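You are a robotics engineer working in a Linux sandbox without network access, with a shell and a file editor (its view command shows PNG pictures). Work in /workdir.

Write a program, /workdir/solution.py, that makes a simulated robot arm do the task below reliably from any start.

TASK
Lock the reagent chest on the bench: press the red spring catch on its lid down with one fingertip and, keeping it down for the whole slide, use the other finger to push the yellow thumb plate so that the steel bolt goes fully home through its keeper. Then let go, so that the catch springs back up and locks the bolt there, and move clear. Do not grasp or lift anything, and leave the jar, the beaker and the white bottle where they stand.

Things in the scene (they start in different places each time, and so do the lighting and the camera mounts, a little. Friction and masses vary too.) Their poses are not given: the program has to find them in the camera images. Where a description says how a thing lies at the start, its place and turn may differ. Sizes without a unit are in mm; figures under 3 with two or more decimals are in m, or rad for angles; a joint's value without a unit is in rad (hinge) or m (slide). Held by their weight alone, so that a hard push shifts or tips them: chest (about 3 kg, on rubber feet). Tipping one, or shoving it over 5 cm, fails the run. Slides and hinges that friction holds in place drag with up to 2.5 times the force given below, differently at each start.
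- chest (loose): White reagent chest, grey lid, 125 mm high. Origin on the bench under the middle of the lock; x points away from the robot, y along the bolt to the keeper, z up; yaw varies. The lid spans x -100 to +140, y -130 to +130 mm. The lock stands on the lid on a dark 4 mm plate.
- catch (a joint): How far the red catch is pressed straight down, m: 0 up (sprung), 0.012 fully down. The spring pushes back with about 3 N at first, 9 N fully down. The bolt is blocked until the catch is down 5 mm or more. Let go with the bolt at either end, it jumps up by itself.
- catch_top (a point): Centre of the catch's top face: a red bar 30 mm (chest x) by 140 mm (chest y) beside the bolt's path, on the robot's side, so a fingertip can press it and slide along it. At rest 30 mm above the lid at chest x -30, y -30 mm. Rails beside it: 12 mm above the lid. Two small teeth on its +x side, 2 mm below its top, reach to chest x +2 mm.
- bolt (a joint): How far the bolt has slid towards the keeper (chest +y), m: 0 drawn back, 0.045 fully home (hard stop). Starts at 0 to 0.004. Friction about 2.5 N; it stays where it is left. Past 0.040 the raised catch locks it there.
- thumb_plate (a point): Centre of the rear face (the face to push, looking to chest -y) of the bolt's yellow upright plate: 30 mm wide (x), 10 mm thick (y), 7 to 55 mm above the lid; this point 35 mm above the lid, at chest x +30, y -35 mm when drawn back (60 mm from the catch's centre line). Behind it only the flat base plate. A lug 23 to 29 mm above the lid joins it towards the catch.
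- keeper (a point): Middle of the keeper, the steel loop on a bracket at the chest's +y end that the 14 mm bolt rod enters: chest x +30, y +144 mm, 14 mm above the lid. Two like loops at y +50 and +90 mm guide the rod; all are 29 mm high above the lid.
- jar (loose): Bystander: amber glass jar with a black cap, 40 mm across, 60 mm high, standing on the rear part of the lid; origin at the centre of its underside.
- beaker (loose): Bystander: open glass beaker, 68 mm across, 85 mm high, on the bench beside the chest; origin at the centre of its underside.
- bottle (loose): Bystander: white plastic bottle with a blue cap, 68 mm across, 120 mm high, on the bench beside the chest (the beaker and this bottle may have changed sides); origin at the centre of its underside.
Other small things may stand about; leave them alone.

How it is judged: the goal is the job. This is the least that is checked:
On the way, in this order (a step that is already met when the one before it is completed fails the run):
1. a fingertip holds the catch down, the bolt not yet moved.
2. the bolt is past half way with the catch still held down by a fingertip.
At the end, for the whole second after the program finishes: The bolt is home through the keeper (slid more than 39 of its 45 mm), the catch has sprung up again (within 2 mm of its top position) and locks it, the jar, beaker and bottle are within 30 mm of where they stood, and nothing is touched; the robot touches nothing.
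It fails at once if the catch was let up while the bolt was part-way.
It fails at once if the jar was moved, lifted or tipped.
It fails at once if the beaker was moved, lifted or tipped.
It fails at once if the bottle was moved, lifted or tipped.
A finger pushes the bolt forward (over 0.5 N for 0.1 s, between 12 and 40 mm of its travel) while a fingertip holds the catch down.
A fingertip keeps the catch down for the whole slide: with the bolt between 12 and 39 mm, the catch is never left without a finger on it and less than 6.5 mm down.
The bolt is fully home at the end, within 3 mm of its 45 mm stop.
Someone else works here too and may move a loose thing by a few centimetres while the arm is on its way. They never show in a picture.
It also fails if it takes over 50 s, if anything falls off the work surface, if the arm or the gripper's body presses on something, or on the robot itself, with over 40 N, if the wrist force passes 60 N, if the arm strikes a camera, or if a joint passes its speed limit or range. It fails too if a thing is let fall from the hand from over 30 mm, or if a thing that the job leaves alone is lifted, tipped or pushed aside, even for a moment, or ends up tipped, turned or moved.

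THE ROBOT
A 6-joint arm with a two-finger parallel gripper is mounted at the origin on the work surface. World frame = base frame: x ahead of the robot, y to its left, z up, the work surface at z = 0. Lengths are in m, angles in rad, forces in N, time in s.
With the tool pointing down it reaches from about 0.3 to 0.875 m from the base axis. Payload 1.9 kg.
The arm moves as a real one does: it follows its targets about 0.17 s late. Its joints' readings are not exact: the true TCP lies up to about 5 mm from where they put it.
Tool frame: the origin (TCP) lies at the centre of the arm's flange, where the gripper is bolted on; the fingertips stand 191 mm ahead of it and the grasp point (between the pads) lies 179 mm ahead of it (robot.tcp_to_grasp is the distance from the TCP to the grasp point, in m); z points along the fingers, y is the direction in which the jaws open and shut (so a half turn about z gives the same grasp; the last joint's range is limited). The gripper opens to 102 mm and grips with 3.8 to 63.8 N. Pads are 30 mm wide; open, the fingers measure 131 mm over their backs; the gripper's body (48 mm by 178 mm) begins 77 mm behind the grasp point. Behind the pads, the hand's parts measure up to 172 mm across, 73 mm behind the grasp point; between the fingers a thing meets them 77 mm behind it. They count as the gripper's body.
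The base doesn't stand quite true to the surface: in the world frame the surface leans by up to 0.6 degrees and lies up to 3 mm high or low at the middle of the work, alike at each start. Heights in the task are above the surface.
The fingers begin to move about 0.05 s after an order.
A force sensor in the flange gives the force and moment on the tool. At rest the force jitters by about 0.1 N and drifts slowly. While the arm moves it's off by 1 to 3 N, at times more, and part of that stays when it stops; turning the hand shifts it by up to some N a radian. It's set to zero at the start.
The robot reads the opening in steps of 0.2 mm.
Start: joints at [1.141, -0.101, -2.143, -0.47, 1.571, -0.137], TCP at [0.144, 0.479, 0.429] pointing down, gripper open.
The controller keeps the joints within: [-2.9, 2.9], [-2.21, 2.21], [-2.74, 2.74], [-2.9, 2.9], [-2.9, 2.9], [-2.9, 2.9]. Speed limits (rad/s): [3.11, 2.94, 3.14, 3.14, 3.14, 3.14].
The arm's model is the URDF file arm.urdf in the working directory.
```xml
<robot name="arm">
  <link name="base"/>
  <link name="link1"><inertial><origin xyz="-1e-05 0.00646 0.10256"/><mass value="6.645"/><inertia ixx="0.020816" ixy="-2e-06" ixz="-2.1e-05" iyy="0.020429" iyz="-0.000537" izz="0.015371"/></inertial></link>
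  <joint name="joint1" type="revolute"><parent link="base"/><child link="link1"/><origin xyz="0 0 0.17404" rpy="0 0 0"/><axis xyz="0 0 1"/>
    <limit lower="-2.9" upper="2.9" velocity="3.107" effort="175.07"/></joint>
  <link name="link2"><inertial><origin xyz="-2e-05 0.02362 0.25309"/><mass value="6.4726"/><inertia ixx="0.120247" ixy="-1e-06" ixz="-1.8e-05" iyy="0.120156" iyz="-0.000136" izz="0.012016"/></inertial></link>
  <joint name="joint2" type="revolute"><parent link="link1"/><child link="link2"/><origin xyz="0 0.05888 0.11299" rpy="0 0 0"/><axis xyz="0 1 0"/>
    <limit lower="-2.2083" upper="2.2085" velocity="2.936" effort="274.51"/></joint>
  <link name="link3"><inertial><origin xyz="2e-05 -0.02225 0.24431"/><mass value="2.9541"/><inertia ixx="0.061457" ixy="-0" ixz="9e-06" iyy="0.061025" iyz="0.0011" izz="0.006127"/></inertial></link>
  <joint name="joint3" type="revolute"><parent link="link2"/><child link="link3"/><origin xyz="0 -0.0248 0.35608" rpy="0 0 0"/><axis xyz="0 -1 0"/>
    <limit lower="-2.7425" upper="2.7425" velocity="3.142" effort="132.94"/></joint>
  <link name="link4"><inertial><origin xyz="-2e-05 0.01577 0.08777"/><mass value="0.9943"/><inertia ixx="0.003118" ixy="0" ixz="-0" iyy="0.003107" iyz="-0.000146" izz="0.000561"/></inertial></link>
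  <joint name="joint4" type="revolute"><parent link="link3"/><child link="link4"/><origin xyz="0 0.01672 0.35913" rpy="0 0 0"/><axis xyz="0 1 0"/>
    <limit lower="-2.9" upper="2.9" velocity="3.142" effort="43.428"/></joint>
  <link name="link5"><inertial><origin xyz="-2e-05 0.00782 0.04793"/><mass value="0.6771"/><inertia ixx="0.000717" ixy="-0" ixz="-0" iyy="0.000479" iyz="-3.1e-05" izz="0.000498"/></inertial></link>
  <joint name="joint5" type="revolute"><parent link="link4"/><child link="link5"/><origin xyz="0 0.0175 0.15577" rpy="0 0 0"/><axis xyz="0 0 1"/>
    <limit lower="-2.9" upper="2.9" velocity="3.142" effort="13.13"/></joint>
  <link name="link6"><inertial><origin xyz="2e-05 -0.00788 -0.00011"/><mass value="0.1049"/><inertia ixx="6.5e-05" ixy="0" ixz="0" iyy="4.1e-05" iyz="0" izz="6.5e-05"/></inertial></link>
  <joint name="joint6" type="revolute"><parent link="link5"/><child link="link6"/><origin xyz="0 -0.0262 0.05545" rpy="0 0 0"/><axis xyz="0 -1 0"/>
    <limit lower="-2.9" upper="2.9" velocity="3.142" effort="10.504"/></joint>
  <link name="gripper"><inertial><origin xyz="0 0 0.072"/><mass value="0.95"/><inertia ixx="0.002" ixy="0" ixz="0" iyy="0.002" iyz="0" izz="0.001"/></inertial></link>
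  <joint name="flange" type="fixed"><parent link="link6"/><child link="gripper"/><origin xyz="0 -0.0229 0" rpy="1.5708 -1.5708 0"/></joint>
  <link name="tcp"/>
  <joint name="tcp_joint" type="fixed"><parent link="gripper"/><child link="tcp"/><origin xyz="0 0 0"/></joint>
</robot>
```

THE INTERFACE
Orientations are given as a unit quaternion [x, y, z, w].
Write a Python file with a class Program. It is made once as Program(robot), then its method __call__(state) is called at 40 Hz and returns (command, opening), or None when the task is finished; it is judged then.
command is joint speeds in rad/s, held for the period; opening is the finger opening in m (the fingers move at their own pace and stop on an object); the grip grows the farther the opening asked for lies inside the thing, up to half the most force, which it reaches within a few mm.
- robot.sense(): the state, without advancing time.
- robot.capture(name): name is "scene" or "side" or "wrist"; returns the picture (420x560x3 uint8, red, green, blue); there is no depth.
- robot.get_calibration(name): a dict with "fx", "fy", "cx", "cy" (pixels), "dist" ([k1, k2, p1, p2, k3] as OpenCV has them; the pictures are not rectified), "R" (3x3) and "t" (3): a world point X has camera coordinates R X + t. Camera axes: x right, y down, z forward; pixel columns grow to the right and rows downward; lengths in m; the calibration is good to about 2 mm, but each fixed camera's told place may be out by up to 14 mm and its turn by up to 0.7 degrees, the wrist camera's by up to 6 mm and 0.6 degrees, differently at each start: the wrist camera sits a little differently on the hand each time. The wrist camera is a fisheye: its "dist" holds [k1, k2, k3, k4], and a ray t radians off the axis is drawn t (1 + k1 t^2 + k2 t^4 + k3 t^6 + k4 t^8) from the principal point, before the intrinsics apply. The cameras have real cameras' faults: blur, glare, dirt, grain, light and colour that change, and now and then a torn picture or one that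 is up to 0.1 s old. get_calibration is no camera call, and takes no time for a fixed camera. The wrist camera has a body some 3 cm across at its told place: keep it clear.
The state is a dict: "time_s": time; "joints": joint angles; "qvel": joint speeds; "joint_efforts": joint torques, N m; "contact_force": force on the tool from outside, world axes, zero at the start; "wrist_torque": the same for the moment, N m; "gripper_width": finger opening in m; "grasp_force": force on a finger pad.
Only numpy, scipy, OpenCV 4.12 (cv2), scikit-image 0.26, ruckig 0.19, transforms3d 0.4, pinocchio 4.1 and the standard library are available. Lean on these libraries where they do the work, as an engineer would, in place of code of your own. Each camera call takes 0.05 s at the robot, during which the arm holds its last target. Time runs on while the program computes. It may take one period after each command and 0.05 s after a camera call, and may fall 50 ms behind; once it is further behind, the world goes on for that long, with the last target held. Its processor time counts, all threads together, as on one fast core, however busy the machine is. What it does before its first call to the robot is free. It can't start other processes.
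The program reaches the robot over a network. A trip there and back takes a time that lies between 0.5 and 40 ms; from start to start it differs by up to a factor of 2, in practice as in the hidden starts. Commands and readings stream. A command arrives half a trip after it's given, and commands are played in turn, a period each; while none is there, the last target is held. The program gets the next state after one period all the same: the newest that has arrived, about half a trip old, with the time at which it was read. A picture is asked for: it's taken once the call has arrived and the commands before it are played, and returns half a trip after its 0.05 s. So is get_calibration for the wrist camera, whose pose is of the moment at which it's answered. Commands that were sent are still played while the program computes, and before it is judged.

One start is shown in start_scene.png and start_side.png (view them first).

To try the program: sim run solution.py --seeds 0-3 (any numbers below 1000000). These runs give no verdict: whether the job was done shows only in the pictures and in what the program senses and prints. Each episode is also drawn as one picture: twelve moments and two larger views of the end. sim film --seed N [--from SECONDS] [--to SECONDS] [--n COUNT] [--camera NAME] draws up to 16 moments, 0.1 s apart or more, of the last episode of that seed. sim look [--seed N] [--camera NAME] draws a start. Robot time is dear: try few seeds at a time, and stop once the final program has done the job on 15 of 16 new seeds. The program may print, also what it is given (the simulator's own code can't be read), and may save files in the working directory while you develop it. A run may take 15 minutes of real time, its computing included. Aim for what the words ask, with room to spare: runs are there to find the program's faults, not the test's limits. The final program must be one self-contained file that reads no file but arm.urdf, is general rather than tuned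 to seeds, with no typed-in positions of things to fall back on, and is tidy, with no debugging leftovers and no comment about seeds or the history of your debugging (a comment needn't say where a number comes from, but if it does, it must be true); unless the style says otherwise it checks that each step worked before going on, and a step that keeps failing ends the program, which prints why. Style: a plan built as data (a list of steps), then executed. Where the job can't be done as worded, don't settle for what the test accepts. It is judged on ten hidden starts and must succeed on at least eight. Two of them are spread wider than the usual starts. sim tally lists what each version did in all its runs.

View /workdir/start_scene.png

View /workdir/start_side.png

```bash
cd /workdir; ls -la; cat arm.urdf; sim --help; sim run --help; sim look --help; sim film --help; nproc
```

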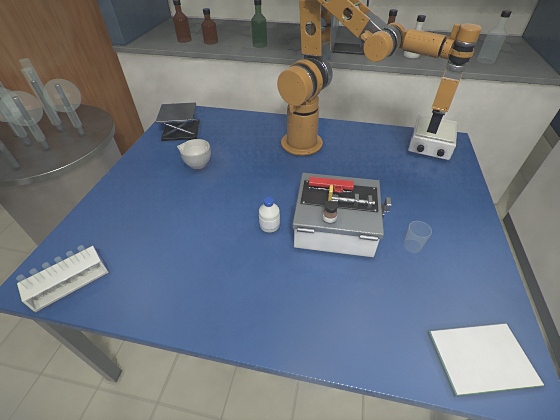

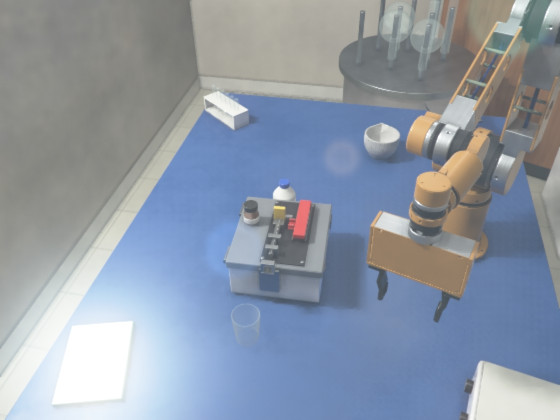

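```text
total 556
drwxr-xr-x  3 agent agent   4096 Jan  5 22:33 .
drwxr-xr-x 23 root  root    4096 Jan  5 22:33 ..
-rw-r--r--  1 agent agent   3049 Jan  1  1970 arm.urdf
drwxr-xr-x  2 agent agent   4096 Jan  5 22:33 pics
-rw-r--r--  1 agent agent 324239 Jan  1  1970 start_scene.png
-rw-r--r--  1 agent agent 222275 Jan  1  1970 start_side.png
<robot name="arm">
  <link name="base"/>
  <link name="link1"><inertial><origin xyz="-1e-05 0.00646 0.10256"/><mass value="6.645"/><inertia ixx="0.020816" ixy="-2e-06" ixz="-2.1e-05" iyy="0.020429" iyz="-0.000537" izz="0.015371"/></inertial></link>
  <joint name="joint1" type="revolute"><parent link="base"/><child link="link1"/><origin xyz="0 0 0.17404" rpy="0 0 0"/><axis xyz="0 0 1"/>
    <limit lower="-2.9" upper="2.9" velocity="3.107" effort="175.07"/></joint>
  <link name="link2"><inertial><origin xyz="-2e-05 0.02362 0.25309"/><mass value="6.4726"/><inertia ixx="0.120247" ixy="-1e-06" ixz="-1.8e-05" iyy="0.120156" iyz="-0.000136" izz="0.012016"/></inertial></link>
  <joint name="joint2" type="revolute"><parent link="link1"/><child link="link2"/><origin xyz="0 0.05888 0.11299" rpy="0 0 0"/><axis xyz="0 1 0"/>
    <limit lower="-2.2083" upper="2.2085" velocity="2.936" effort="274.51"/></joint>
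  <link name="link3"><inertial><origin xyz="2e-05 -0.02225 0.24431"/><mass value="2.9541"/><inertia ixx="0.061457" ixy="-0" ixz="9e-06" iyy="0.061025" iyz="0.0011" izz="0.006127"/></inertial></link>
  <joint name="joint3" type="revolute"><parent link="link2"/><child link="link3"/><origin xyz="0 -0.0248 0.35608" rpy="0 0 0"/><axis xyz="0 -1 0"/>
    <limit lower="-2.7425" upper="2.7425" velocity="3.142" effort="132.94"/></joint>
  <link name="link4"><inertial><origin xyz="-2e-05 0.01577 0.08777"/><mass value="0.9943"/><inertia ixx="0.003118" ixy="0" ixz="-0" iyy="0.003107" iyz="-0.000146" izz="0.000561"/></inertial></link>
  <joint name="joint4" type="revolute"><parent link="link3"/><child link="link4"/><origin xyz="0 0.01672 0.35913" rpy="0 0 0"/><axis xyz="0 1 0"/>
    <limit lower="-2.9" upper="2.9" velocity="3.142" effort="43.428"/></joint>
  <link name="link5"><inertial><origin xyz="-2e-05 0.00782 0.04793"/><mass value="0.6771"/><inertia ixx="0.000717" ixy="-0" ixz="-0" iyy="0.000479" iyz="-3.1e-05" izz="0.000498"/></inertial></link>
  <joint name="joint5" type="revolute"><parent link="link4"/><child link="link5"/><origin xyz="0 0.0175 0.15577" rpy="0 0 0"/><axis xyz="0 0 1"/>
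    <limit lower="-2.9" upper="2.9" velocity="3.142" effort="13.13"/></joint>
  <link name="link6"><inertial><origin xyz="2e-05 -0.00788 -0.00011"/><mass value="0.1049"/><inertia ixx="6.5e-05" ixy="0" ixz="0" iyy="4.1e-05" iyz="0" izz="6.5e-05"/></inertial></link>
  <joint name="joint6" type="revolute"><parent link="link5"/><child link="link6"/><origin xyz="0 -0.0262 0.05545" rpy="0 0 0"/><axis xyz="0 -1 0"/>
    <limit lower="-2.9" upper="2.9" velocity="3.142" effort="10.504"/></joint>
  <link name="gripper"><inertial><origin xyz="0 0 0.072"/><mass value="0.95"/><inertia ixx="0.002" ixy="0" ixz="0" iyy="0.002" iyz="0" izz="0.001"/></inertial></link>
  <joint name="flange" type="fixed"><parent link="link6"/><child link="gripper"/><origin xyz="0 -0.0229 0" rpy="1.5708 -1.5708 0"/></joint>
  <link name="tcp"/>
  <joint name="tcp_joint" type="fixed"><parent link="gripper"/><child link="tcp"/><origin xyz="0 0 0"/></joint>
</robot>usage: sim [-h] {run,look,film,tally} ...

positional arguments:
  {run,look,film,tally}

options:
  -h, --help            show this help message and exit
usage: sim run [-h] [--seeds SEEDS] [--film] program

positional arguments:
  program

options:
  -h, --help     show this help message and exit
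  --seeds SEEDS
  --film
usage: sim look [-h] [--seed SEED] [--camera CAMERA]

options:
  -h, --help       show this help message and exit
  --seed SEED
  --camera CAMERA
usage: sim film [-h] [--seed SEED] [--from START] [--to STOP] [--n N]
                [--camera CAMERA]

options:
  -h, --help       show this help message and exit
  --seed SEED
  --from START
  --to STOP
  --n N
  --camera CAMERA
4
```

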